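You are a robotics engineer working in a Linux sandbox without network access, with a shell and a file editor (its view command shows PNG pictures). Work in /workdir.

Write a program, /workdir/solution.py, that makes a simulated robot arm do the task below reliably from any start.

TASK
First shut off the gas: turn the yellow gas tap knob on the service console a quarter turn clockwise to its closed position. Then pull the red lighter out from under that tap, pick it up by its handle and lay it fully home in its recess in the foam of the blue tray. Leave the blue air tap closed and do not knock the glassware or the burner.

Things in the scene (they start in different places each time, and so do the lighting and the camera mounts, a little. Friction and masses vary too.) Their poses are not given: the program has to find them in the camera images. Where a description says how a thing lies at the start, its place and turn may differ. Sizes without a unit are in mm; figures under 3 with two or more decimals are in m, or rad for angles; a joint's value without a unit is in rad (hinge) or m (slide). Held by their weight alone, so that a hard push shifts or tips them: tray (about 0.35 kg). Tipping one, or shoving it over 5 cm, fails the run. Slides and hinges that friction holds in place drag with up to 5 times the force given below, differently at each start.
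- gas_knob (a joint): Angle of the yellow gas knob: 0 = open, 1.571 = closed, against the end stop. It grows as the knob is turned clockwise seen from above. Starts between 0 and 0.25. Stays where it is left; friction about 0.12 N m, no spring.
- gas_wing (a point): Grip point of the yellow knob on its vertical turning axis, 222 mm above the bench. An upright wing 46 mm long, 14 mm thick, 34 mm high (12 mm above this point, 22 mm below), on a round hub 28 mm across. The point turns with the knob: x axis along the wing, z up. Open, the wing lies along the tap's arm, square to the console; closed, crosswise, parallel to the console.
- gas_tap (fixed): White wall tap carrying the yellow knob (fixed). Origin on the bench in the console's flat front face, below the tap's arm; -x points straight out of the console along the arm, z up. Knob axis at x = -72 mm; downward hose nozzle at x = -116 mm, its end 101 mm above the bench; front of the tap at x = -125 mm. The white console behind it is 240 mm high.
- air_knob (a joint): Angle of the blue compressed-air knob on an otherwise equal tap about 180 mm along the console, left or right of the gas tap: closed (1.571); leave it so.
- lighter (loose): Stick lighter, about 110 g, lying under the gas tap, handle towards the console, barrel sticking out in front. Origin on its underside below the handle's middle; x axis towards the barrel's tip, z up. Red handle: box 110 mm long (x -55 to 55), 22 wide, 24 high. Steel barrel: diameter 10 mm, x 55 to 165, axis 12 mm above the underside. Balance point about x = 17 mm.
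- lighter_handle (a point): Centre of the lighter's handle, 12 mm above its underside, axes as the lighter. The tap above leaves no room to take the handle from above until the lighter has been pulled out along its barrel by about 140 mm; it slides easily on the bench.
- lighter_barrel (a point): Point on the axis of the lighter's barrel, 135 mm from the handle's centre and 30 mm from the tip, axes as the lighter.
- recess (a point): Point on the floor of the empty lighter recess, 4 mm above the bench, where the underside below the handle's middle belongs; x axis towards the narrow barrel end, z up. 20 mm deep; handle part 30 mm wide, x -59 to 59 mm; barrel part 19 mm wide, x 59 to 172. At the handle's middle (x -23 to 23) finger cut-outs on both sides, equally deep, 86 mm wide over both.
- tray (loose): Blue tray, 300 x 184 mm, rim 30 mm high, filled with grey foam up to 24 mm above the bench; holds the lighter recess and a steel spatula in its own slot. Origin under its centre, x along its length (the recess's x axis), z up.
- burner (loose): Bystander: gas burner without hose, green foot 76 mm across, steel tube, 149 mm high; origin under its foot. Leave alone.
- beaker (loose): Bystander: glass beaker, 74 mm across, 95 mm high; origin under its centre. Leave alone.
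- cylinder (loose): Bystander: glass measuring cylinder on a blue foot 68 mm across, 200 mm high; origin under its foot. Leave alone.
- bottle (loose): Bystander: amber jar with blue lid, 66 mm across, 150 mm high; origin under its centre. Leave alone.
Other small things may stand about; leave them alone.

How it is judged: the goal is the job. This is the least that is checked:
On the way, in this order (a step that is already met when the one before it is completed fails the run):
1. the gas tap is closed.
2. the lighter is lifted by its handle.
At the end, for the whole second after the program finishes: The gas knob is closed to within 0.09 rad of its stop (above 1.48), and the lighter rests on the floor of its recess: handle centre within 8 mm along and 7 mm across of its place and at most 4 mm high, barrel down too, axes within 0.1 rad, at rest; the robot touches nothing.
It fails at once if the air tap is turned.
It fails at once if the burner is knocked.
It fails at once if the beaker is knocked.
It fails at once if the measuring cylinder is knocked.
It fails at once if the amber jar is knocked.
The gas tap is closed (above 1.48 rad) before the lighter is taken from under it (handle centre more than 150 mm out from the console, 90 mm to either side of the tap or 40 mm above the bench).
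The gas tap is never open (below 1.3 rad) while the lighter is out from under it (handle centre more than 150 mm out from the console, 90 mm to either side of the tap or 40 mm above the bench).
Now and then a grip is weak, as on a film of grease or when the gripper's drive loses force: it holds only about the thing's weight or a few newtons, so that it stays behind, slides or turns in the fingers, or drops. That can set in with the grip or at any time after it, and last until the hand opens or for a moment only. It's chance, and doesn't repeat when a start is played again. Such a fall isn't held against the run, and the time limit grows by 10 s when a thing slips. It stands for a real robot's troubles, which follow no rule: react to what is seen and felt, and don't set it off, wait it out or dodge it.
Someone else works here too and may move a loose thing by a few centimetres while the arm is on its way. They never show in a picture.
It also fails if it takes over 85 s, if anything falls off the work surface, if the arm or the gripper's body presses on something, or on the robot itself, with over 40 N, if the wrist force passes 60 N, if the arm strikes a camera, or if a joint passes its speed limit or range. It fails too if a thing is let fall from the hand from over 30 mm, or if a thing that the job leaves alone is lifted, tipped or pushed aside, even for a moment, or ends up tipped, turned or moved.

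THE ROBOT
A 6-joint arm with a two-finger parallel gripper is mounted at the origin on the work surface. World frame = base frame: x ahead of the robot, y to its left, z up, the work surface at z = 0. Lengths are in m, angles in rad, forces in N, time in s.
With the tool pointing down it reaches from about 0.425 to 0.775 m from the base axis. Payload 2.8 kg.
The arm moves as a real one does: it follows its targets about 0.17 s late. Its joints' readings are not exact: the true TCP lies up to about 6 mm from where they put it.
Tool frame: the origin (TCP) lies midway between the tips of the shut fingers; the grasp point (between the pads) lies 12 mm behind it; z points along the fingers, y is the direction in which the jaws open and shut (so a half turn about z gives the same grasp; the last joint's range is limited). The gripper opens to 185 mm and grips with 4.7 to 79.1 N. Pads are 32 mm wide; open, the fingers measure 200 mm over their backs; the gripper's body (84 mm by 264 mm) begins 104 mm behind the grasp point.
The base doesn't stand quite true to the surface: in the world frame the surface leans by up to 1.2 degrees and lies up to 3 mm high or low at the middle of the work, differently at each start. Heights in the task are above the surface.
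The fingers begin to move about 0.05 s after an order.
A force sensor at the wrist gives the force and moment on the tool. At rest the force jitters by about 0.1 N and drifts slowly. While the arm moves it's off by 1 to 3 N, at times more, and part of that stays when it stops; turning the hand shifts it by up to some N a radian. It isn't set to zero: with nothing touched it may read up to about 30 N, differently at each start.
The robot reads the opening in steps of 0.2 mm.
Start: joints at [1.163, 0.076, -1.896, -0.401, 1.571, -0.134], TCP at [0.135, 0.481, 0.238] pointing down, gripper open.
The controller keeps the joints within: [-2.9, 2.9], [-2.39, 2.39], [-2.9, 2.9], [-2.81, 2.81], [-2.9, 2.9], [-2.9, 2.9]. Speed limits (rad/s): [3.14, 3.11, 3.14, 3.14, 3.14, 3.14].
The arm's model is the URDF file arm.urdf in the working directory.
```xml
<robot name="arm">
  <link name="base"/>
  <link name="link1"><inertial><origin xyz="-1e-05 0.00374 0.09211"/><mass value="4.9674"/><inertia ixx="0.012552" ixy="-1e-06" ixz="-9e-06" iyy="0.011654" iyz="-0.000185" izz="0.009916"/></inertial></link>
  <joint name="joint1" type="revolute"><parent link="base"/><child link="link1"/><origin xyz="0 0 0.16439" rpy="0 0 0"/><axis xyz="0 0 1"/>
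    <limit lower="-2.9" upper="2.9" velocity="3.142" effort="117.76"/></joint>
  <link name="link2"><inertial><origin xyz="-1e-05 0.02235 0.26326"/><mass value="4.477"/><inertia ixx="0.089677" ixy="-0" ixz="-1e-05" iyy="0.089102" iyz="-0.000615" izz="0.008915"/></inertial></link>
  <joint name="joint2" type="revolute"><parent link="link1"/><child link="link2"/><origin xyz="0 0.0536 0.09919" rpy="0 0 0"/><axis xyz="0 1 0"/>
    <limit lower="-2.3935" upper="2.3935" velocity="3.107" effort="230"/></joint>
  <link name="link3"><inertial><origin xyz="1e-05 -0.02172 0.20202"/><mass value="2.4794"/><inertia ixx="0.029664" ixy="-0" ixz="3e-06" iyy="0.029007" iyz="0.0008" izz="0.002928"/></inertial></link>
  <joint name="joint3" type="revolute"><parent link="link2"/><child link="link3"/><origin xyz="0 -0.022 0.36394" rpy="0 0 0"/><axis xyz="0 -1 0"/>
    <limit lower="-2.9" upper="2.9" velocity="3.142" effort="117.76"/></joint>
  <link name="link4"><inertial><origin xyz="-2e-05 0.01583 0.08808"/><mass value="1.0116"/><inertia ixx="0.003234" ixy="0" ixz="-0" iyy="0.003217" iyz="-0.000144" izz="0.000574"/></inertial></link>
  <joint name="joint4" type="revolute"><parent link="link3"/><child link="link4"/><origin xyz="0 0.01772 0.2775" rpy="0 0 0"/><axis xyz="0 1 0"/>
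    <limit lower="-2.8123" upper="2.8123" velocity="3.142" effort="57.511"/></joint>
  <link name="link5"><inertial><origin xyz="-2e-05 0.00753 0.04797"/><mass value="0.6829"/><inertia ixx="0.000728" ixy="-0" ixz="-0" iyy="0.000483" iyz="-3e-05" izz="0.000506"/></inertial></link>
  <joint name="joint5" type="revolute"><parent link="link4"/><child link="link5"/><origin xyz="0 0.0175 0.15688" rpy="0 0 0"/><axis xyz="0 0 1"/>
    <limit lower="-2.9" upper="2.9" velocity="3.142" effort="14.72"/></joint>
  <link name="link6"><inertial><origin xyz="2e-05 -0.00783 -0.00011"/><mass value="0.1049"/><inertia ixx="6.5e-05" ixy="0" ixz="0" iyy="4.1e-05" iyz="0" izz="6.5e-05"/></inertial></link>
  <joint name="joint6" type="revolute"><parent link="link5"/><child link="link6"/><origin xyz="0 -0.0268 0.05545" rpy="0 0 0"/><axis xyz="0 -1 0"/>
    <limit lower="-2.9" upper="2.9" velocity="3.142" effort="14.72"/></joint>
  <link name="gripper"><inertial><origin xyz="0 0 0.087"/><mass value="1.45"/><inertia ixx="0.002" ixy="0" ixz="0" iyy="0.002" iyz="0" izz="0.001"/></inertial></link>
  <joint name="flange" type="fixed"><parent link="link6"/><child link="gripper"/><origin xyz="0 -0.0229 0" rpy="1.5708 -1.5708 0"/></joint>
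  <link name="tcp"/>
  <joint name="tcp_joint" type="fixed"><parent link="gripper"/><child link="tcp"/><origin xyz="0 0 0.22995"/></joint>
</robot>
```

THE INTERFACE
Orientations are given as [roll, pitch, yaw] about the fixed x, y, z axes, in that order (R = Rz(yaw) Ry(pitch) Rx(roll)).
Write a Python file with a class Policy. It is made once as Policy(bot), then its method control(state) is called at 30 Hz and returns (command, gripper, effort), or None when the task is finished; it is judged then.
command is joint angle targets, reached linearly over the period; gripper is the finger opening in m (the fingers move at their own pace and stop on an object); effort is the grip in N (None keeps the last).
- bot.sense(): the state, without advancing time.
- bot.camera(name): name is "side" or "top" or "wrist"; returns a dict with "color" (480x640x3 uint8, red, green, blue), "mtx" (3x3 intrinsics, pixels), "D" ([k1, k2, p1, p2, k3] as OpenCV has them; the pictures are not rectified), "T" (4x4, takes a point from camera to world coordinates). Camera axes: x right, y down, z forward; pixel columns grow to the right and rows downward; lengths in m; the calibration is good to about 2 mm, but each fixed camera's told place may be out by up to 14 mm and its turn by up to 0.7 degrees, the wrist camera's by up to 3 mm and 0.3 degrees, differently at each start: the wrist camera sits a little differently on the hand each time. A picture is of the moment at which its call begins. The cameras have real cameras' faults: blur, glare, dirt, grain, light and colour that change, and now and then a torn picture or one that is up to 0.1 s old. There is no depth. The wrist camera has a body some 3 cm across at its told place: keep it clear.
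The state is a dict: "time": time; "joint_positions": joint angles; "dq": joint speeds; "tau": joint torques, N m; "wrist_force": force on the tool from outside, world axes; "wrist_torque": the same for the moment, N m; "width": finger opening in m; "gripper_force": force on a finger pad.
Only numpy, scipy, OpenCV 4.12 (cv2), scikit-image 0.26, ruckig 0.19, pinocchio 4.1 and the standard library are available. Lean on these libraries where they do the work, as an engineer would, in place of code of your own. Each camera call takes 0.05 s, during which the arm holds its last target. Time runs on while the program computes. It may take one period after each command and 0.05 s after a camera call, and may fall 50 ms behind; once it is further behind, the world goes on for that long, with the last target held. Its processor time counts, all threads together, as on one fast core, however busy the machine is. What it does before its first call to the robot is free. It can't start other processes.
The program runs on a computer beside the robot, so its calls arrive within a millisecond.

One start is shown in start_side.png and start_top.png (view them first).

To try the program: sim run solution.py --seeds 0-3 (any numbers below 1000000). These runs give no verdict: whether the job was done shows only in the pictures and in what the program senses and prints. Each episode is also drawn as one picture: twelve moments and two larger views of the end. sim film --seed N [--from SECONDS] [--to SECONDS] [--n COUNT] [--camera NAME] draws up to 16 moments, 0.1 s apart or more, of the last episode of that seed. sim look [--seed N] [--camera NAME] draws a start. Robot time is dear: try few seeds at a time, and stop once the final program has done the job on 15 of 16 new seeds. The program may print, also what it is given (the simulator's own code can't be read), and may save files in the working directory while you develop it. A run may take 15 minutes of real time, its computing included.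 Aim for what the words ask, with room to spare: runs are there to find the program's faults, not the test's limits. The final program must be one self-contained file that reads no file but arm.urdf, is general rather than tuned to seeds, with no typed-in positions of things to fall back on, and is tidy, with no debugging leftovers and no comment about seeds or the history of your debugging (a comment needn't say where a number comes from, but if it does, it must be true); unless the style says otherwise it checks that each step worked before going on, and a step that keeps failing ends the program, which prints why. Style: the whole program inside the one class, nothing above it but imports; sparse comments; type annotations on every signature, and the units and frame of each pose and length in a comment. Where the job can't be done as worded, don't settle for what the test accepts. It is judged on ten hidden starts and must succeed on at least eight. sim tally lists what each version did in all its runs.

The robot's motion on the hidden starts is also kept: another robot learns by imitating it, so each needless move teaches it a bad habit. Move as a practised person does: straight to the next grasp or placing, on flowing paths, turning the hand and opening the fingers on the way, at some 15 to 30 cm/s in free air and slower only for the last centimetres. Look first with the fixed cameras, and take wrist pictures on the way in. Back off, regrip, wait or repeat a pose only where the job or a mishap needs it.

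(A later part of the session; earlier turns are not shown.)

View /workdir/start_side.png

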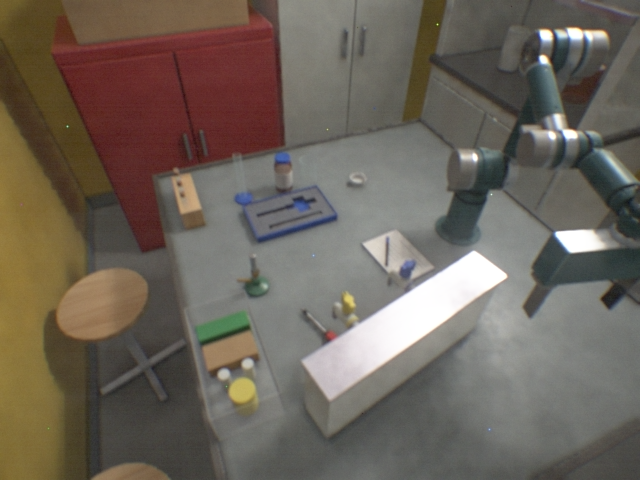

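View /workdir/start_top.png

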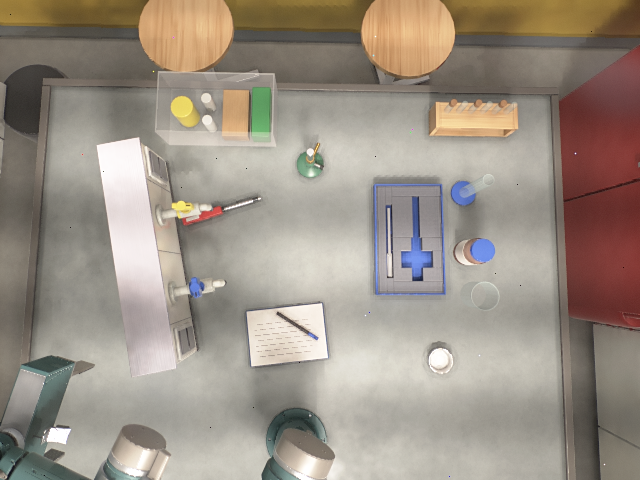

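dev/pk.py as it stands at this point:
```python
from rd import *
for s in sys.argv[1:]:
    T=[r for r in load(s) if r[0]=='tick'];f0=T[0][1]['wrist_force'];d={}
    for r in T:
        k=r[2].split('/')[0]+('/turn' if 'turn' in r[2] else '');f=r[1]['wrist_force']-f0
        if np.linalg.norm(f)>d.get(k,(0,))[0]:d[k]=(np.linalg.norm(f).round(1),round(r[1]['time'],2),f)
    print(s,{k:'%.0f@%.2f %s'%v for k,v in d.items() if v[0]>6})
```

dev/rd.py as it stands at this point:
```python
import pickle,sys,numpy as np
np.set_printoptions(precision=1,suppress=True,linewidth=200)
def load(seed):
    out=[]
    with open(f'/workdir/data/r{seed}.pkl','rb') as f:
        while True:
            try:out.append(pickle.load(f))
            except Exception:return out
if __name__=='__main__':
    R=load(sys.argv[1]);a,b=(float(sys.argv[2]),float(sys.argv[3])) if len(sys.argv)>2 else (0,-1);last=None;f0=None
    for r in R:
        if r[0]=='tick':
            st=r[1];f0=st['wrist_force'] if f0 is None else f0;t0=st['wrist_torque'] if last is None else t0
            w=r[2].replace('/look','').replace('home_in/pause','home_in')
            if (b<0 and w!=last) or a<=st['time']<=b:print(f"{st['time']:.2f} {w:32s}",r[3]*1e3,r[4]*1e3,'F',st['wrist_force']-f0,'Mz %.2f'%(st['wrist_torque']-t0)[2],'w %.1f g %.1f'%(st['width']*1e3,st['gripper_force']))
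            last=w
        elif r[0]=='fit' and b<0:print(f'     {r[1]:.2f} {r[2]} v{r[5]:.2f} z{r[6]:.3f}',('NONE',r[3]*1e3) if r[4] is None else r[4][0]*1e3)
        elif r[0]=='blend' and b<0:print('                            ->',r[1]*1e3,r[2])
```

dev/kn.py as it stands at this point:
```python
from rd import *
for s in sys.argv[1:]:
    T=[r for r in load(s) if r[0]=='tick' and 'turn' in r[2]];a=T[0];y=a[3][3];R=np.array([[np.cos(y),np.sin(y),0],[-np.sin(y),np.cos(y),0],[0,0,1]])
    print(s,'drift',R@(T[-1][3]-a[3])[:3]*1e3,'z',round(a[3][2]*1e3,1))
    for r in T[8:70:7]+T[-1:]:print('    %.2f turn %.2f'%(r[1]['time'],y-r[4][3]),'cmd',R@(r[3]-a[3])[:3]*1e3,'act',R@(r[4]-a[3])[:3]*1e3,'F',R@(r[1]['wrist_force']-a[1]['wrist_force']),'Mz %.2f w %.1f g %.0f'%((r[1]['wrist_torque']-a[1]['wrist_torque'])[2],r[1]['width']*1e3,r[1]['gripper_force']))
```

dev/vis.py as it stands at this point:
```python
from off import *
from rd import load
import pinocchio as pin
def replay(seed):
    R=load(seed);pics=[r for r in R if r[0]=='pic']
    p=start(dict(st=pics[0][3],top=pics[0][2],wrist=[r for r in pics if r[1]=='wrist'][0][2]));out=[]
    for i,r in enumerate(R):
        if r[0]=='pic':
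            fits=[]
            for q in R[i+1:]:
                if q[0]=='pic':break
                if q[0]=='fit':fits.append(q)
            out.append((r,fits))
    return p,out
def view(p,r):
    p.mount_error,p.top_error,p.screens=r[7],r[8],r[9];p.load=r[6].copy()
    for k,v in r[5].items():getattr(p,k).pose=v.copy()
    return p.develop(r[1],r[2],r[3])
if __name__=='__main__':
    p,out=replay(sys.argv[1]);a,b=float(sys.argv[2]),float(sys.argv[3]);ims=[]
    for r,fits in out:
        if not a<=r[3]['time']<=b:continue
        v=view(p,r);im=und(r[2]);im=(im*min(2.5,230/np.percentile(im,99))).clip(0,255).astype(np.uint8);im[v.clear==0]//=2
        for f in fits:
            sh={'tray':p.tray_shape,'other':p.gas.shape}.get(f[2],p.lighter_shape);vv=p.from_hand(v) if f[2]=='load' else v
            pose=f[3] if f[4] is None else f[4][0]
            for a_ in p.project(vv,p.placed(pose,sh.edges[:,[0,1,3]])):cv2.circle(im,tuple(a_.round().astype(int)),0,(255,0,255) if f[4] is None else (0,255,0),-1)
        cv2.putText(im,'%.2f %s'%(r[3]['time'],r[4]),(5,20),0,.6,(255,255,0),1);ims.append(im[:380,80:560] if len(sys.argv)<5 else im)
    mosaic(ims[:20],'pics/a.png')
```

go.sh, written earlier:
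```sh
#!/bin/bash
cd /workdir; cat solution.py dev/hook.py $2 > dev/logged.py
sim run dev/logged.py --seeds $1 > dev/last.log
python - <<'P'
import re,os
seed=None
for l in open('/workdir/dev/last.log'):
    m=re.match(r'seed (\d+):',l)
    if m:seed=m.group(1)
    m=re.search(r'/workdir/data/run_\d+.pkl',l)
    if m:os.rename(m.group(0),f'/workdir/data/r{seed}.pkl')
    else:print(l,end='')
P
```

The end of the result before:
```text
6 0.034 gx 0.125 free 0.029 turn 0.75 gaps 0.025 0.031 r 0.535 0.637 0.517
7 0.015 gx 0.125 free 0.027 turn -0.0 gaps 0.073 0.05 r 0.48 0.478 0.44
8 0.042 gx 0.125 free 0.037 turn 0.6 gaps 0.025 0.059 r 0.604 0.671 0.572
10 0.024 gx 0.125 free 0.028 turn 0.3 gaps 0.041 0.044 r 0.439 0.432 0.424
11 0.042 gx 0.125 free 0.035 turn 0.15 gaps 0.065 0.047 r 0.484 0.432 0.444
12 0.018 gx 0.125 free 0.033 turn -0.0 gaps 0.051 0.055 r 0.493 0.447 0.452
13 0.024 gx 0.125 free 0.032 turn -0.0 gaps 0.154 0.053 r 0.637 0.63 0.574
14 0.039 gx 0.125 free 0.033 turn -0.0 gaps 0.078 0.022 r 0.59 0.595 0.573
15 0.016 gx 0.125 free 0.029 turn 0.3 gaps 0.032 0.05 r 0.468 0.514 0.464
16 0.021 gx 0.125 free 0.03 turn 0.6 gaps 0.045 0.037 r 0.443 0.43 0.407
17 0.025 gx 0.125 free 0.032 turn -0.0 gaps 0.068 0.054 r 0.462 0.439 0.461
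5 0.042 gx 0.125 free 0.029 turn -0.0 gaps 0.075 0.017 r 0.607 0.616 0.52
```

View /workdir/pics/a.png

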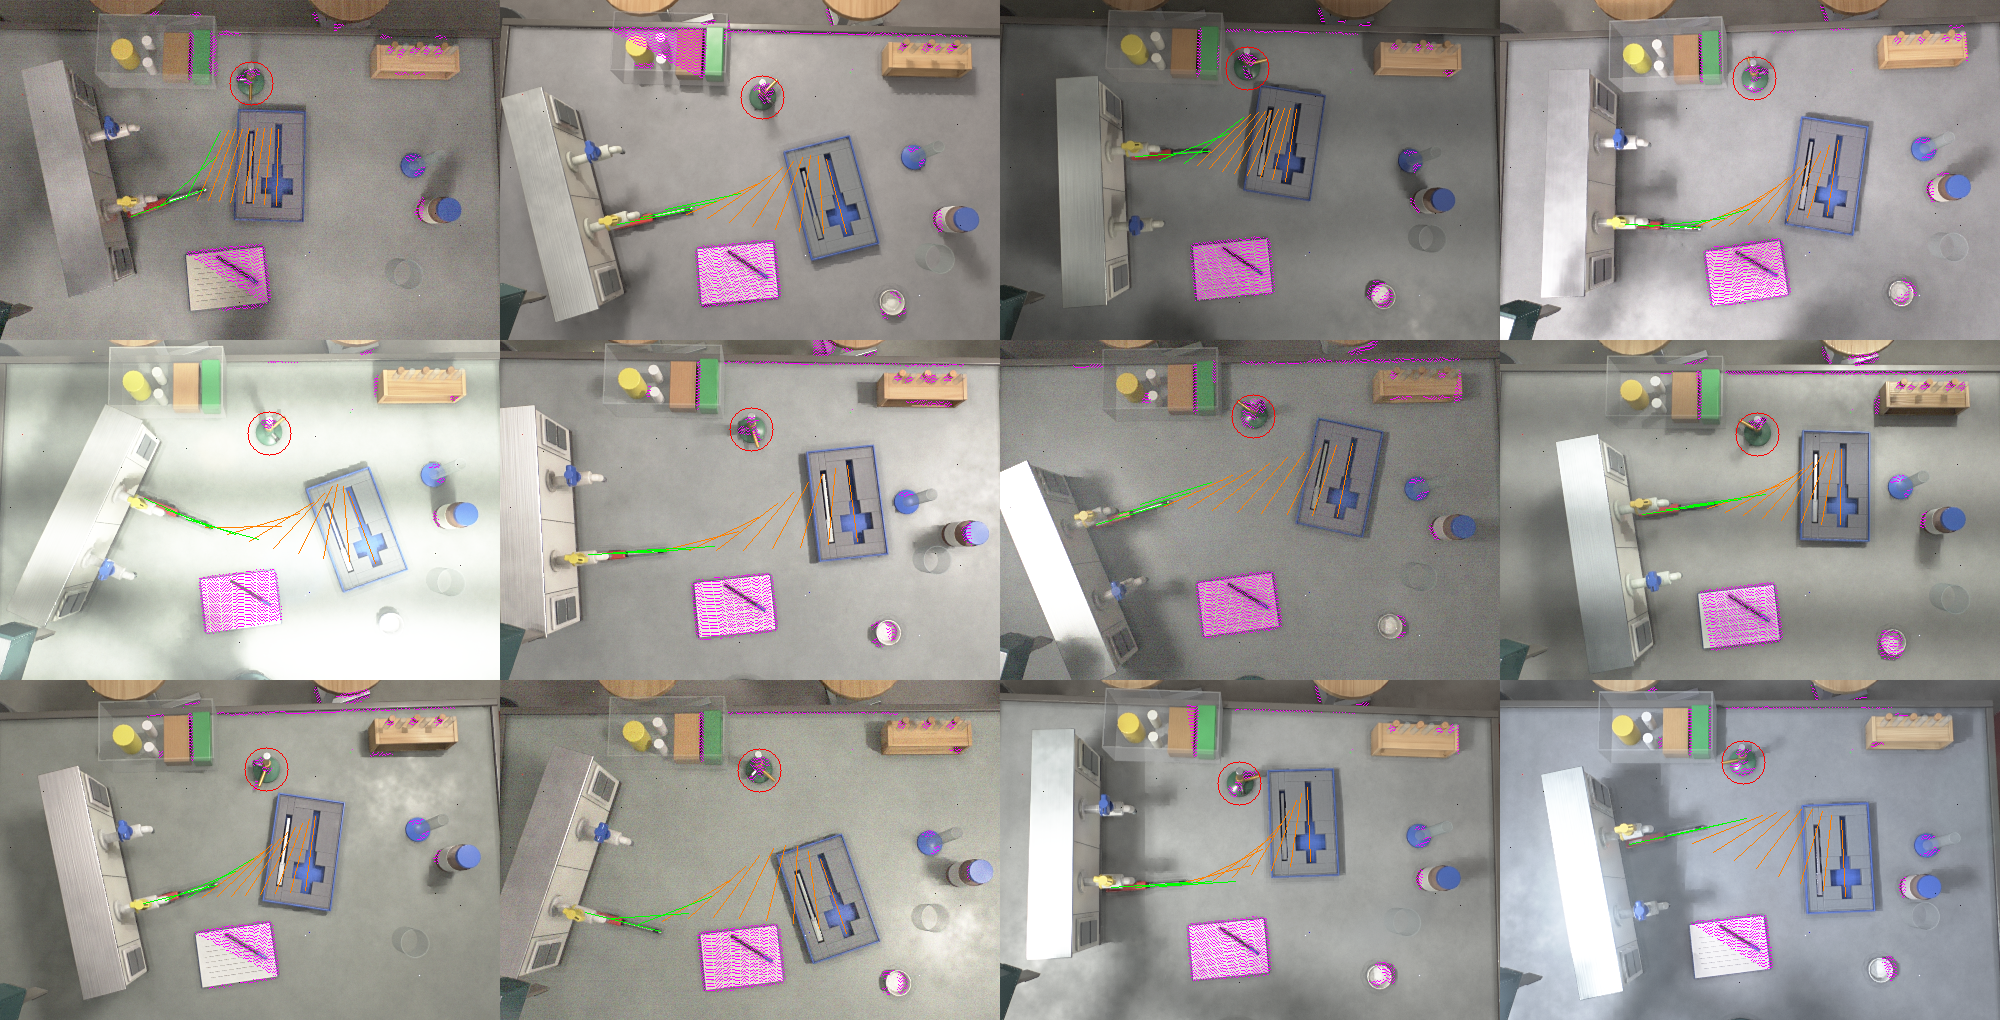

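```bash
cd /workdir; dev/go.sh 16; dev/go.sh 18-22; python dev/pk.py 16 18 19 20 21 22; cat > dev/zz.py <<'E'
from rd import *
for s in sys.argv[1:]:
    R=load(s);w='';o={}
    for r in R:
        if r[0]=='pic':w=r[4].split('/')[0]
        if r[0]=='fit' and r[2]=='lighter':o.setdefault(w,[]).append(np.nan if r[4] is None else r[4][0][2]*1e3)
    g=[r for r in R if r[0]=='tick' and r[2]=='pull_out/await_grip'][-1]
    print(s,{k:np.array(v).round(1).tolist() for k,v in o.items()},'TCP at barrel %.1f'%(g[4][2]*1e3))
E
python dev/zz.py 16 18 19 20 21 22
```

```text
seed 16: ran (19.38 s, 0.05 s of it while the program computed)
  peaks (forces smoothed over 0.04 s; joint_speed as a share of its limit): {'wrist_N': 26.53, 'joint_speed': 0.52}; upsets: ['tray was moved 20 mm at 15.0 s']
  printed:
    Done: the gas is off and the lighter is home.
1 run
seed 18: ran (19.6 s, 0.05 s of it while the program computed)
  peaks (forces smoothed over 0.04 s; joint_speed as a share of its limit): {'wrist_N': 11.07, 'joint_speed': 0.55}; upsets: ['tray was moved 35 mm at 15.5 s']
  printed:
    Done: the gas is off and the lighter is home.
seed 19: ran (22.51 s, 0.07 s of it while the program computed)
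  peaks (forces smoothed over 0.04 s; joint_speed as a share of its limit): {'wrist_N': 18.56, 'joint_speed': 0.58}
  printed:
    The lighter fell; looking for it again.
    Done: the gas is off and the lighter is home.
seed 20: ran (19.55 s, 0.07 s of it while the program computed)
  peaks (forces smoothed over 0.04 s; joint_speed as a share of its limit): {'wrist_N': 15.13, 'joint_speed': 0.51}; upsets: ['tray was moved 26 mm at 11.7 s']
  printed:
    Done: the gas is off and the lighter is home.
seed 21: ran (20.82 s, 0.07 s of it while the program computed)
  peaks (forces smoothed over 0.04 s; joint_speed as a share of its limit): {'wrist_N': 39.89, 'joint_speed': 0.47}
  printed:
    Done: the gas is off and the lighter is home.
seed 22: ran (30.78 s, 0.05 s of it while the program computed)
  peaks (forces smoothed over 0.04 s; joint_speed as a share of its limit): {'wrist_N': 40.4, 'joint_speed': 0.49}
  printed:
    The gas knob did not follow the fingers; gripping it again.
    The lighter fell; looking for it again.
    Done: the gas is off and the lighter is home.
5 run
16 {'shut_gas': '11@5.67 [ 0.2 -7.2  7.7]', 'shut_gas/turn': '27@5.17 [-11.4 -15.7  18.9]', 'pull_out': '20@9.37 [-7.2 -4.1 17.6]'}
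18 {'shut_gas': '9@6.17 [-1.1 -8.3  2. ]', 'shut_gas/turn': '11@5.97 [-4.2 -9.   4.8]', 'stow': '6@15.75 [ 4.3 -0.7 -4.2]'}
19 {'shut_gas': '15@5.48 [ -0.3 -11.5  10.2]', 'shut_gas/turn': '19@5.18 [ -4.2 -13.8  12.6]'}
20 {'shut_gas': '16@6.18 [11.3 -9.4  6.7]', 'shut_gas/turn': '17@5.15 [15.  -0.3 -7.6]'}
21 {'shut_gas': '9@6.82 [ 7.6 -3.9  1.5]', 'shut_gas/turn': '41@4.18 [-29.  -14.   24.9]'}
22 {'shut_gas': '20@10.63 [ 13.4 -14.    4.9]', 'shut_gas/turn': '41@6.17 [ 35.4  16.7 -10.8]', 'pull_out': '6@18.78 [1.  3.1 5.6]'}
16 {'shut_gas': [nan], 'pull_out': [-22.3, -4.0, -4.6, -5.5, -4.8], 'take_handle': [-3.2, -2.5, -2.1, -1.4, -2.7], 'stow': [7.7]} TCP at barrel 2.1
18 {'shut_gas': [-0.7], 'pull_out': [1.1, 1.0, 0.7, 0.1, 1.5], 'take_handle': [0.9, -0.7, -1.9, -1.6, -2.0], 'stow': [3.0]} TCP at barrel 8.2
19 {'shut_gas': [-0.6], 'pull_out': [-1.3, -7.9, -1.8, -2.3, -0.8], 'take_handle': [-4.5, -4.5, 3.2, -0.4, -1.3, -2.1, -1.9, -2.1, -1.4, -4.3], 'stow': [-2.3, 0.4]} TCP at barrel 6.9
20 {'shut_gas': [-4.0], 'pull_out': [-7.1, -6.1, -7.9, -7.8, -5.6], 'take_handle': [-2.8, -4.6, -5.5, -5.0, -5.7], 'stow': [5.0]} TCP at barrel 1.6
21 {'shut_gas': [-4.7], 'pull_out': [-3.5, -3.9, -5.3, -14.9, -5.3], 'take_handle': [-4.7, -5.3, -5.3, -5.4, -5.7], 'stow': [7.3]} TCP at barrel 2.9
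22 {'shut_gas': [-6.1], 'pull_out': [-2.2, -3.0, -4.9, -18.8, -5.5], 'take_handle': [-5.3, -7.2, -6.9, -6.4, -6.4, -6.3, -6.3, -6.7, -7.4, -9.6], 'stow': [-5.9, -0.1]} TCP at barrel 2.4
```

```bash
cd /workdir; python dev/rd.py 19 | cut -c1-170 | awk '($1+0>12 && $1+0<19) '; python dev/rd.py 22 | cut -c1-170 | awk '($1+0<12) '; python dev/kn.py 21; python dev/rd.py 22 3.5 10.7 | cut -c1-6,40- | awk 'NR%4==0'; python dev/rd.py 21 | cut -c1-170 | awk '($1+0<4.5) ';python dev/vis.py 22 0 11
```

View /workdir/pics/a.png

```text
     12.08 lighter v0.23 z0.049 [  378.1   278.6    -4.5     0.5     5.3 -1472. ]
     12.27 lighter v0.11 z0.047 [  377.3   278.4     3.2    17.3    47.5 -1465.2]
     12.45 lighter v0.05 z0.041 [  377.6   278.     -0.4     9.     26.1 -1467.1]
     12.63 lighter v0.07 z0.031 [  378.1   278.2    -1.3     5.9    17.7 -1467.3]
12.78 take_handle/land                 [  377.9   277.1     6.8 -1468.8] [  380.4   278.4    19.7 -1474.5] F [-0.4 -0.3 -0.6] Mz -0.08 w 55.0 g 0.0
13.12 take_handle                      [  378.    277.1     5.2 -1468.4] [  378.4   277.3     5.8 -1469.5] F [-0.2 -0.3 -0.6] Mz -0.08 w 45.1 g 0.0
     13.15 tray v0.00 z0.006 [ 389.4 -202.     4.    -0.     0.   343.3]
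13.15 take_handle/await_grip           [  378.    277.1     5.2 -1468.4] [  378.4   277.3     5.8 -1469.3] F [-0.2 -0.4 -0.3] Mz -0.07 w 45.1 g 0.0
13.37 stow/until                       [  378.    277.1     5.2 -1468.4] [  378.5   277.2     5.7 -1468.8] F [-0.2 -0.4  0.4] Mz -0.08 w 21.9 g 25.0
13.73 stow/pause                       [  378.    277.     46.2 -1468.3] [  374.5   275.1    12.9 -1468.6] F [-0.1  0.3 -2. ] Mz -0.07 w 21.9 g 5.4
13.93 stow                             [  380.6   260.1    62.  -1403.2] [  374.9   275.3    42.5 -1463.2] F [ 0.3  0.7 -0.2] Mz -0.08 w 1.7 g 0.0
     13.97 load v0.13 z0.047 [  1.6  -2.   -4.8  -0.2 347.9   6.8]
13.97 stow/recover_load/search_lighter/pause [  382.2   250.2    62.1 -1365.6] [  375.2   275.2    47.2 -1457.9] F [0.3 1.2 0.5] Mz -0.08 w 0.9 g 0.0
14.22 stow/recover_load/search_lighter/until [  384.1   237.9    62.2 -1318.4] [  381.9   253.6    61.5 -1362.2] F [-0.2 -0.7  0.1] Mz -0.05 w 20.9 g 0.0
14.98 stow/recover_load/search_lighter [  384.1   237.9   120.  -1318.4] [  382.3   238.3   117.1 -1315.7] F [0.3 0.3 0.4] Mz -0.05 w 55.0 g 0.0
     15.02 lighter v0.01 z0.118 [  371.7   276.5    -2.3    -0.9     7.3 -1458.7]
15.02 take_handle/home_in              [  384.1   238.1   119.8 -1319.1] [  382.3   238.2   117.6 -1315.9] F [-0.3 -0.   0.3] Mz -0.04 w 55.0 g 0.0
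     15.18 lighter v0.01 z0.118 [  371.7   276.4    -2.1    -1.1    12.8 -1457.9]
     15.36 lighter v0.04 z0.119 [  371.7   276.5    -1.9    -0.9     8.7 -1459.3]
     15.54 lighter v0.20 z0.106 [  371.6   276.5    -2.1    -1.1    17.3 -1456.8]
     15.72 lighter v0.21 z0.068 [  371.7   276.5    -1.4     6.3    28.1 -1456.7]
     15.91 lighter v0.12 z0.035 [  371.4   275.8    -4.3    -1.6    -0.4 -1456.5]
16.06 take_handle/land                 [  371.7   275.2     5.3 -1457.2] [  375.6   274.7    20.  -1460. ] F [ 0.5  0.9 -0.4] Mz -0.07 w 55.0 g 0.0
16.39 take_handle                      [  371.6   275.      3.6 -1456.8] [  373.2   274.6     5.  -1458.3] F [-0.6 -0.7 -0.1] Mz -0.08 w 45.1 g 0.0
     16.43 tray v0.01 z0.005 [ 389.4 -202.     4.    -0.     0.   343.4]
16.43 take_handle/await_grip           [  371.6   275.      3.6 -1456.8] [  373.    274.7     4.8 -1457.9] F [-0.3 -0.5 -0.1] Mz -0.08 w 45.1 g 0.0
16.64 stow/until                       [  371.6   275.      3.6 -1456.8] [  372.3   275.1     4.3 -1456.8] F [-0.3 -0.7  1.1] Mz -0.08 w 21.9 g 25.0
17.01 stow/pause                       [  371.6   274.9    45.1 -1456.6] [  368.1   273.     11.3 -1456.6] F [-0.2 -0.2 -2.5] Mz -0.08 w 21.9 g 21.8
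17.21 stow                             [  374.5   257.9    62.  -1391.6] [  368.2   273.1    41.3 -1455.2] F [ 0.1 -0.1 -0.8] Mz -0.10 w 21.9 g 21.8
     17.24 load v0.14 z0.046 [-1.   0.3 -6.1  0.2 13.1  2.1]
17.24 stow/pause                       [  376.5   246.3    62.  -1347.2] [  368.5   273.1    46.1 -1449.4] F [-0.5  0.9 -0.1] Mz -0.08 w 21.9 g 21.8
17.49 stow                             [  385.9   188.7    62.  -1127. ] [  376.1   245.8    60.7 -1325.6] F [-0.3  0.  -1.6] Mz -0.06 w 21.9 g 21.8
     17.52 load v0.24 z0.060 [-1.2  0.2 -6.1  0.3  7.2  1.2]
17.52 stow/pause                       [  388.1   173.3    62.  -1068.5] [  376.6   238.     60.2 -1297.8] F [-1.  -1.7 -2.4] Mz -0.05 w 21.9 g 21.8
17.77 stow                             [ 395.5  114.1   62.  -842.8] [  386.3   175.1    60.  -1061.9] F [-0.6  0.1 -1.9] Mz 0.01 w 21.9 g 21.8
     17.81 load v0.27 z0.060 [-1.1  0.1 -6.1  0.3  6.1  2.4]
17.81 stow/pause                       [ 397.    98.7   62.  -784.3] [  387.5   166.3    60.  -1028.6] F [ 0.9 -0.  -2.1] Mz 0.00 w 21.9 g 21.8
18.06 stow                             [ 400.9   39.1   62.  -558.6] [ 395.3  101.    60.  -779.5] F [ 0.8  0.3 -1.1] Mz 0.05 w 21.9 g 21.8
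     18.09 load v0.27 z0.060 [-1.3 -0.  -6.2  0.3  4.   3.2]
18.09 stow/pause                       [ 401.4   23.6   62.  -500.1] [ 396.1   92.    60.  -745.8] F [ 0.5 -0.9 -2.1] Mz 0.04 w 21.9 g 21.8
18.34 stow                             [ 401.5  -36.4   62.  -274.5] [ 400.1   26.3   60.  -495.7] F [-1.   0.2 -1.5] Mz 0.08 w 21.9 g 21.8
     18.38 load v0.27 z0.060 [-1.4  0.  -6.1  0.2  1.4  1.1]
18.38 stow/pause                       [ 401.  -52.   62. -216.] [ 400.3   17.3   60.  -461.8] F [ 1.1  0.2 -1.6] Mz 0.09 w 21.9 g 21.8
18.62 stow                             [ 397.8 -112.3   62.     9.7] [ 398.6  -48.5   60.5 -211.5] F [ 1.2 -2.2 -1.6] Mz 0.11 w 21.9 g 21.8
     18.66 load v0.27 z0.061 [-1.8 -0.6 -6.3  0.2 -8.8  9.4]
18.66 stow/home_in                     [ 396.7 -128.    62.    68.2] [ 398.5  -57.5   60.9 -177.7] F [ 0.7 -0.7 -1.4] Mz 0.11 w 21.9 g 21.8
     18.74 load v0.27 z0.062 [-1.7 -0.5 -6.3  0.2 -6.   8.9]
     18.74 tray v0.27 z0.062 [ 387.5 -207.2   -1.1  -14.   -11.1  330.9]
     18.93 load v0.28 z0.061 [-1.8 -0.3 -6.1  0.1 -9.   5.1]
     18.93 tray v0.28 z0.061 [ 388.3 -208.9   -1.1   -1.3  -18.1  346.6]
     0.00 tray v0.00 z0.238 [ 570.5 -124.8    4.    -0.     0.   -81.8]
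     0.00 other v0.00 z0.238 [  135.8   480.5   237.2 -3141.4     1.4  1297.1]
0.00 shut_gas/until                   [ 135.   481.1  237.9 1297.1] [ 135.   481.1  237.9 1297.1] F [0. 0. 0.] Mz 0.00 w 184.6 g 0.0
2.07 shut_gas/pause                   [ 508.4  397.6  285.  1748.8] [ 464.6  408.5  288.6 1697.9] F [ 0.9 -0.1 -0.8] Mz 0.07 w 69.9 g 0.0
2.27 shut_gas/home_in                 [ 519.1  395.2  279.8 1761.7] [ 505.2  399.3  288.1 1743.6] F [ 0.3 -0.4 -0.4] Mz 0.11 w 69.9 g 0.0
     2.30 other v0.11 z0.288 [ 521.7  405.7  221.9  -12.1   -2.9 1863.4]
                            -> [ 521.6  405.7  221.9   -3.    -0.7 1862. ] 1
     2.48 other v0.04 z0.282 [ 522.   405.9  221.9  -10.9   -0.8 1859.8]
                            -> [ 521.9  405.8  221.8   -4.6   -0.7 1861. ] 2
     2.67 other v0.08 z0.271 ('NONE', array([ 521.9,  414.8,  221.8,   -4.6,   -0.7, 1861. ]))
     2.85 other v0.06 z0.259 [ 522.3  416.9  221.8  -18.3    0.  1681.1]
     3.03 other v0.07 z0.246 ('NONE', array([ 521.9,  420.8,  221.8,   -4.6,   -0.7, 1661. ]))
     3.22 other v0.02 z0.236 [ 522.9  420.4  221.8   -4.8    5.2 1564. ]
     3.40 other v0.00 z0.236 ('NONE', array([ 521.9,  420.8,  221.8,   -4.6,   -0.7, 1661. ]))
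     3.58 other v0.00 z0.235 [ 523.   420.6  221.8   -6.5    0.6 1555.6]
                            -> [ 522.9  420.4  221.8   -4.6    0.3 1565.3] 1
                            -> [ 522.9  420.5  221.8   -4.9    0.3 1559.6] 2
     3.77 other v0.00 z0.235 [ 521.   420.8  221.8   -7.3    5.3 1624. ]
                            -> [ 522.1  420.8  222.3   -5.1    1.  1575.7] 3
     3.95 other v0.01 z0.235 [ 522.7  419.7  222.3  -20.5    9.5 1639. ]
                            -> [ 522.   420.8  222.4   -7.8    2.5 1587.3] 4
4.10 shut_gas/land                    [ 521.8  417.1  248.9 1657.9] [ 521.1  410.1  239.3 1773.4] F [ 0.6 -1.3  0.4] Mz 0.11 w 69.9 g 0.0
4.97 shut_gas/turn_knob               [ 522.   420.8  215.4 1587.3] [ 521.9  420.6  215.9 1587.4] F [ 0.2  0.3 -0.2] Mz 0.07 w 40.0 g 0.0
10.63 shut_gas                         [536.3 417.4 215.2 250.9] [540.  413.2 215.6 250.7] F [ 13.4 -14.    4.9] Mz 0.34 w 18.8 g 27.6
10.67 shut_gas/until                   [536.3 417.4 215.3 250.9] [540.  413.2 215.6 250.7] F [ 13.2 -13.9   4.9] Mz 0.35 w 18.8 g 27.6
11.35 shut_gas/pause                   [536.3 417.4 262.4 251. ] [537.  417.8 254.5 250.9] F [-0.8  0.6  1.8] Mz -0.43 w 49.9 g 0.0
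11.55 shut_gas/home_in                 [533.8 418.  262.  276.9] [536.1 417.4 260.  250.9] F [-0.   0.2 -0.4] Mz -0.41 w 49.9 g 0.0
     11.58 other v0.01 z0.260 [525.3 404.3 222.3  -6.8  -8.2 581.7]
                            -> [525.3 404.3 222.2  -7.7   1.4 582.5] 1
     11.77 other v0.03 z0.263 [525.1 404.4 222.1  -8.   -8.9 584.1]
                            -> [525.2 404.3 222.2  -7.7   0.4 583.7] 2
     11.95 other v0.03 z0.262 [525.  404.5 222.1 -11.1  -7.6 587.5]
                            -> [525.  404.4 221.9  -8.   -0.2 585.1] 3
                            -> [524.9 404.5 221.7  -8.4  -0.8 586.2] 4
                            -> [524.9 404.5 221.5  -9.2  -1.2 589.8] 5
                            -> [  525.5   399.8    -4.4     0.      1.7 -1283.4] 1
                            -> [  526.9   400.8    -2.     -0.8     2.8 -1279.6] 2
                            -> [  527.3   401.     -1.8    -0.8     3.  -1278.2] 3
                            -> [  527.4   401.1    -2.2    -0.6     2.5 -1267.5] 4
                            -> [  527.9   401.8    -2.6    -0.3     2.4 -1272.4] 5
                            -> [  528.3   401.9    -3.4    -0.2     2.3 -1274.5] 6
                            -> [  567.4   276.6    -4.5    -0.2     2.3 -1278.9] 1
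                            -> [  567.    277.     -5.4    -0.1     2.7 -1277.3] 2
                            -> [  567.    276.4    -5.9    -0.9     0.7 -1273.2] 3
                            -> [  566.9   276.4    -6.     -1.4    -1.  -1270.6] 4
                            -> [  566.9   276.4    -6.1    -1.6    -1.7 -1270.2] 5
                            -> [  563.6   275.1    -6.2   -11.2   -24.3 -1265.5] 1
                            -> [  563.6   275.1    -6.3   -11.8   -25.7 -1265. ] 2
                            -> [  563.6   275.2    -6.4   -12.1   -26.6 -1263.3] 3
                            -> [  563.6   275.2    -6.5   -12.1   -27.1 -1263.9] 4
                            -> [  563.5   275.     -7.1   -12.4   -28.9 -1265.2] 5
                            -> [ 576.1 -115.5    2.9    0.9   11.4  -79.7] 1
                            -> [ 575.2 -113.9    1.7   -4.1   20.9  -70.1] 2
                            -> [ 576.3 -115.6    2.1   -8.5   20.2  -73.1] 3
                            -> [ 576.9 -116.7    2.3  -10.5   18.5  -73.8] 4
                            -> [ 577.3 -117.4    2.4   -9.4   17.2  -73.6] 5
                            -> [ 577.4 -117.7    2.5   -8.5   16.6  -74. ] 6
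                            -> [ 577.1 -117.5    2.6   -8.    16.   -74.8] 7
21 drift [-0.8 -0.8  1.7] z 214.3
    4.05 turn -0.00 cmd [0.  0.2 0.1] act [-0.2  0.1  0.3] F [-0.1 20.1 16. ] Mz 0.22 w 15.1 g 10
    4.28 turn -0.00 cmd [0.  1.  0.7] act [-0.1  0.2  0.2] F [-0.5 31.  25.9] Mz 0.26 w 14.3 g 25
    4.52 turn -0.00 cmd [0.1 1.7 1.4] act [-0.2  0.6  0.3] F [ 0.7 16.7 17.3] Mz 0.27 w 14.1 g 25
    4.75 turn 0.02 cmd [0.2 1.9 1.8] act [-0.3  0.8  0.4] F [ 1.4  7.  11.2] Mz 0.41 w 14.1 g 25
    4.98 turn 0.17 cmd [0.2 1.9 2. ] act [-0.3  0.7  0.4] F [ 0.9 -2.8  7.1] Mz 0.40 w 14.1 g 25
    5.22 turn 0.43 cmd [0.1 1.8 2. ] act [-0.5  0.4  0.5] F [ -1.8 -11.   -2.1] Mz 0.39 w 14.1 g 25
    5.45 turn 0.71 cmd [0.  1.4 2. ] act [-0.8  0.2  0.6] F [ -1.1 -18.3  -3.5] Mz 0.40 w 14.1 g 25
    5.68 turn 0.95 cmd [-0.1  0.8  1.9] act [-1.1  0.1  0.7] F [ -3.  -23.   -6.6] Mz 0.43 w 13.9 g 25
    5.92 turn 1.08 cmd [-0.3  0.1  1.7] act [-1.3  0.   0.7] F [ -3.3 -24.4  -8. ] Mz 0.41 w 13.9 g 25
    6.78 turn 1.60 cmd [-0.8 -0.8  1.7] act [-2.1 -0.8  0.6] F [-7.1 -4.6  1.8] Mz 1.15 w 14.8 g 26
3.67 s 521.9  405.9  235.2 1858.6] [ 521.9  405.8  235.4 1861. ] F [ 0.1 -0.2  0.1] Mz 0.11 w 69.9 g 0.0
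3.85 s 522.   408.6  238.9 1806.1] [ 521.8  406.   235.1 1856.4] F [-0.1 -0.   0.3] Mz 0.10 w 69.9 g 0.0
4.03 s 521.6  414.9  247.2 1697.6] [ 520.9  408.2  236.6 1802.8] F [0.9 0.2 0. ] Mz 0.09 w 69.9 g 0.0
4.17 s 521.9  418.8  248.7 1626.6] [ 521.1  412.3  242.2 1735.9] F [ 0.1 -0.8  0.4] Mz 0.10 w 69.3 g 0.0
4.30 s 522.   420.6  241.9 1591.1] [ 521.7  416.8  246.3 1663.4] F [-0.4  0.2  0.6] Mz 0.07 w 49.6 g 0.0
4.43 s 522.   420.8  230.3 1587.3] [ 521.3  419.3  243.6 1614.6] F [-0.7  0.1 -1. ] Mz 0.07 w 40.5 g 0.0
4.57 s 522.   420.8  220.5 1587.3] [ 522.8  421.1  236.7 1594.8] F [0.1 0.1 0.8] Mz 0.08 w 40.0 g 0.0
4.70 s 522.   420.8  215.9 1587.3] [ 521.8  420.5  224.6 1589.2] F [ 0.5 -0.6 -0.5] Mz 0.07 w 40.0 g 0.0
4.83 s 522.   420.8  215.4 1587.3] [ 521.6  420.4  217.6 1587.8] F [-0.2  0.4  0.3] Mz 0.07 w 40.0 g 0.0
4.97 s 522.   420.8  215.4 1587.3] [ 521.9  420.6  215.9 1587.4] F [ 0.2  0.3 -0.2] Mz 0.07 w 40.0 g 0.0
5.10 s 522.   420.8  215.4 1587.3] [ 522.2  420.8  215.8 1587.3] F [ 0.1 -0.2  0. ] Mz 0.06 w 31.1 g 0.0
5.23 s 521.8  420.7  215.5 1587.3] [ 520.4  422.5  215.4 1589.4] F [-12.2  -5.9  10.4] Mz 0.19 w 16.2 g 9.8
5.37 s 521.6  420.7  215.6 1586. ] [ 520.5  422.5  215.5 1589.4] F [-10.2  -5.2  10.3] Mz 0.24 w 15.7 g 24.1
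5.50 s 521.4  420.6  215.8 1552.7] [ 520.5  422.5  215.5 1588.1] F [-10.2  -5.   10.5] Mz 0.26 w 15.7 g 24.1
5.63 s 521.3  420.6  215.9 1448.5] [ 520.6  422.4  215.5 1566.3] F [-5.1 -2.6  8.8] Mz 0.37 w 15.8 g 24.5
5.77 s 521.4  420.6  215.9 1293.8] [ 521.3  422.2  215.7 1491.8] F [ 9.1  3.3 -3.6] Mz 0.65 w 16.0 g 25.7
5.90 s 521.8  420.7  215.7 1234.3] [ 522.5  422.   216.  1366.7] F [ 29.2  11.8 -17.3] Mz 0.92 w 16.9 g 27.7
6.03 s 522.3  420.9  215.5 1202.3] [ 523.2  422.5  216.  1276.1] F [ 32.4  15.9 -15.5] Mz 1.02 w 18.1 g 29.4
6.17 s 522.9  421.2  215.3 1170.3] [ 523.7  422.8  216.  1227.6] F [ 35.4  16.7 -10.8] Mz 1.03 w 18.6 g 30.5
6.30 s 523.6  421.4  215.1 1138.3] [ 524.3  422.9  215.9 1191.8] F [34.6 14.4 -8.9] Mz 1.05 w 18.8 g 30.6
6.43 s 524.2  421.6  215.  1106.3] [ 525.1  422.9  215.9 1158.9] F [30.9 10.6 -8.1] Mz 0.98 w 18.8 g 29.8
6.57 s 524.7  421.7  214.9 1074.3] [ 525.9  422.9  215.8 1126.2] F [27.8  7.7 -6.4] Mz 0.88 w 18.8 g 29.2
6.70 s 525.1  421.8  214.9 1041. ] [ 526.6  422.8  215.8 1093.8] F [25.9  5.5 -5.1] Mz 0.83 w 18.8 g 28.7
6.83 s525.6 421.8 214.9 997.5] [ 527.2  422.6  215.8 1060.4] F [25.7  4.  -5.1] Mz 0.80 w 18.8 g 28.8
6.97 s526.1 421.8 214.8 964.1] [ 528.   422.4  215.8 1021. ] F [27.4  4.  -5.2] Mz 0.82 w 18.8 g 28.9
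7.10 s526.5 421.8 214.8 932.1] [528.7 422.2 215.8 984.4] F [27.   3.4 -5. ] Mz 0.80 w 18.8 g 28.9
7.23 s527.  421.8 214.7 900.1] [529.3 422.  215.8 950.9] F [26.9  2.9 -4.5] Mz 0.79 w 18.8 g 28.9
7.37 s527.5 421.8 214.7 867.6] [529.9 421.7 215.8 918.4] F [26.6  2.3 -4.5] Mz 0.77 w 18.8 g 28.9
7.50 s527.9 421.8 214.7 831. ] [530.5 421.5 215.8 885.8] F [26.4  1.1 -3.7] Mz 0.76 w 18.8 g 28.8
7.63 s528.4 421.8 214.7 788.1] [531.2 421.2 215.8 850.1] F [26.1  0.4 -3.2] Mz 0.73 w 18.8 g 28.8
7.77 s528.9 421.8 214.7 751.8] [531.8 420.8 215.8 810. ] F [26.5 -0.8 -2.8] Mz 0.72 w 18.8 g 28.8
7.90 s529.3 421.8 214.7 713.9] [532.5 420.4 215.8 771.5] F [26.6 -2.4 -2.5] Mz 0.70 w 18.8 g 28.8
8.03 s529.8 421.8 214.7 671.2] [533.2 420.  215.8 733.2] F [25.6 -3.2 -2. ] Mz 0.68 w 18.8 g 28.8
8.17 s530.2 421.8 214.7 627.1] [533.9 419.6 215.8 691.9] F [25.9 -4.4 -1.8] Mz 0.66 w 18.8 g 28.8
8.30 s530.7 421.7 214.7 586.4] [534.6 419.1 215.8 648.1] F [26.  -6.8 -1. ] Mz 0.65 w 18.8 g 28.8
8.43 s531.1 421.6 214.7 546.9] [535.2 418.6 215.7 606. ] F [24.8 -7.8 -0.8] Mz 0.64 w 18.8 g 28.7
8.57 s531.6 421.5 214.7 503. ] [535.8 418.1 215.7 566. ] F [ 24.2 -10.    0.1] Mz 0.60 w 18.8 g 28.7
8.70 s532.  421.4 214.7 459.4] [536.4 417.5 215.7 522.8] F [ 23.4 -11.3   1.2] Mz 0.59 w 18.8 g 28.7
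8.83 s532.4 421.2 214.7 421.5] [537.1 416.9 215.7 479. ] F [ 23.4 -13.2   2.2] Mz 0.57 w 18.8 g 28.7
8.97 s532.8 420.9 214.7 391.8] [537.6 416.3 215.7 438.8] F [ 23.  -14.9   2.1] Mz 0.56 w 18.8 g 28.7
9.10 s533.1 420.7 214.7 361.9] [538.  415.9 215.7 405.6] F [ 21.  -16.1   3.6] Mz 0.53 w 18.8 g 28.6
9.23 s533.5 420.4 214.7 334. ] [538.4 415.4 215.7 374.9] F [ 20.3 -16.6   4.6] Mz 0.52 w 18.8 g 28.6
9.37 s533.8 420.1 214.8 311.3] [538.8 415.  215.7 346.1] F [ 19.5 -17.7   4.6] Mz 0.50 w 18.8 g 28.6
9.50 s534.1 419.8 214.8 294. ] [539.1 414.6 215.7 321.4] F [ 19.7 -17.7   5.3] Mz 0.51 w 19.0 g 28.6
9.63 s534.4 419.5 214.8 277.8] [539.3 414.3 215.7 301.4] F [ 18.1 -18.6   5.5] Mz 0.47 w 19.0 g 28.5
9.77 s534.7 419.2 214.9 264.7] [539.5 414.  215.7 284.3] F [ 17.  -18.7   5.6] Mz 0.46 w 19.0 g 28.4
9.90 s535.  418.9 215.  256.1] [539.7 413.7 215.6 270.1] F [ 16.3 -18.3   5.9] Mz 0.46 w 19.0 g 28.4
10.03 [535.3 418.6 215.  251.9] [539.8 413.5 215.6 259.7] F [ 15.9 -18.2   5.9] Mz 0.41 w 18.8 g 28.2
10.17 [535.5 418.3 215.1 250.9] [539.9 413.4 215.6 253.7] F [ 15.4 -17.1   5.6] Mz 0.42 w 18.8 g 28.1
10.30 [535.7 418.  215.1 250.9] [539.9 413.3 215.6 251.3] F [ 14.7 -16.6   5.4] Mz 0.37 w 18.8 g 28.0
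10.43 [536.  417.7 215.2 250.9] [540.  413.2 215.6 250.9] F [ 14.2 -15.4   5.1] Mz 0.36 w 18.8 g 27.8
10.57 [536.2 417.5 215.2 250.9] [540.  413.2 215.6 250.8] F [ 13.6 -14.6   5.2] Mz 0.34 w 18.8 g 27.7
     0.00 tray v0.00 z0.238 [ 540.6 -288.7    4.    -0.    -0.1  -51.6]
     0.00 other v0.00 z0.238 [  135.9   482.2   237.8 -3141.3     1.9  1297. ]
0.00 shut_gas/until                   [ 135.   480.9  237.8 1297. ] [ 135.   480.9  237.7 1297. ] F [0. 0. 0.] Mz 0.00 w 184.6 g 0.0
2.27 shut_gas/pause                   [ 546.1  412.7  285.  1890.5] [ 502.8  420.8  287.9 1831.3] F [ 0.2 -1.6  0.9] Mz 0.02 w 69.9 g 0.0
2.47 shut_gas/home_in                 [ 555.1  411.2  279.8 1903.6] [ 542.3  414.   287.2 1884.3] F [1.2 0.2 0.7] Mz 0.05 w 69.9 g 0.0
     2.50 other v0.10 z0.287 [ 542.1  402.2  222.     1.1   -0.8 2060.7]
                            -> [ 542.2  402.2  222.1    0.2   -0.3 2057.2] 1
     2.68 other v0.04 z0.282 [ 539.9  403.2  222.    -3.8   -6.8 1979.1]
                            -> [ 540.3  403.2  222.8   -0.9   -1.4 2009.4] 2
     2.87 other v0.12 z0.269 [ 540.   403.3  222.7   -8.3   -8.9 1989.3]
                            -> [ 540.1  403.2  222.8   -2.2   -2.6 2001.1] 3
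     3.05 other v0.06 z0.256 [ 539.6  403.4  222.7  -11.1   -6.2 1992.7]
                            -> [ 539.8  403.1  222.1   -3.5   -3.1 1998.1] 4
     3.23 other v0.08 z0.245 [ 539.3  403.   222.   -11.9   -6.8 2006.9]
                            -> [ 539.5  402.8  221.3   -4.5   -3.5 2001.1] 5
3.38 shut_gas/land                    [ 539.6  402.9  218.3 1999.8] [ 540.2  402.8  234.2 1998.6] F [-0.6 -0.1 -0.1] Mz 0.06 w 69.9 g 0.0
3.78 shut_gas/turn_knob               [ 539.5  402.8  214.3 2001.1] [ 539.7  402.5  214.9 2000.6] F [-0.1  0.2 -0.2] Mz 0.07 w 40.2 g 0.0
                            -> [  542.6   393.8    -3.3     0.1     1.3 -1105. ] 1
                            -> [  543.6   395.3    -1.4    -0.8     2.2 -1101.7] 2
                            -> [  544.    395.8    -1.5    -0.6     2.  -1095.9] 3
                            -> [  544.1   396.1    -1.9    -0.3     1.4 -1083.6] 4
                            -> [  544.7   396.6    -2.1    -0.1     1.6 -1085.2] 5
                            -> [  545.2   397.     -3.      0.1     1.4 -1090.1] 6
                            -> [  606.7   272.1    -3.9     0.3     1.5 -1105.8] 1
                            -> [  605.9   272.3    -4.4     0.3     1.5 -1092.5] 2
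                            -> [  606.    271.8    -4.7     0.      0.5 -1088.8] 3
                            -> [  606.    271.5    -4.9    -0.2    -0.2 -1089.3] 4
                            -> [  606.    271.5    -5.     -0.4    -0.8 -1089.5] 5
                            -> [ 526.2 -293.6    8.8   -8.9   11.5  -54.1] 1
                            -> [ 526.6 -294.2    8.8  -12.7   14.1  -52.5] 2
                            -> [ 527.1 -294.5    9.1  -16.7   15.6  -52.6] 3
                            -> [ 527.3 -295.7    9.1  -16.5   15.1  -46.6] 4
                            -> [ 527.1 -295.4    9.   -12.6   16.1  -48.9] 5
                            -> [ 526.7 -295.     9.4  -12.    17.7  -51.3] 6
```

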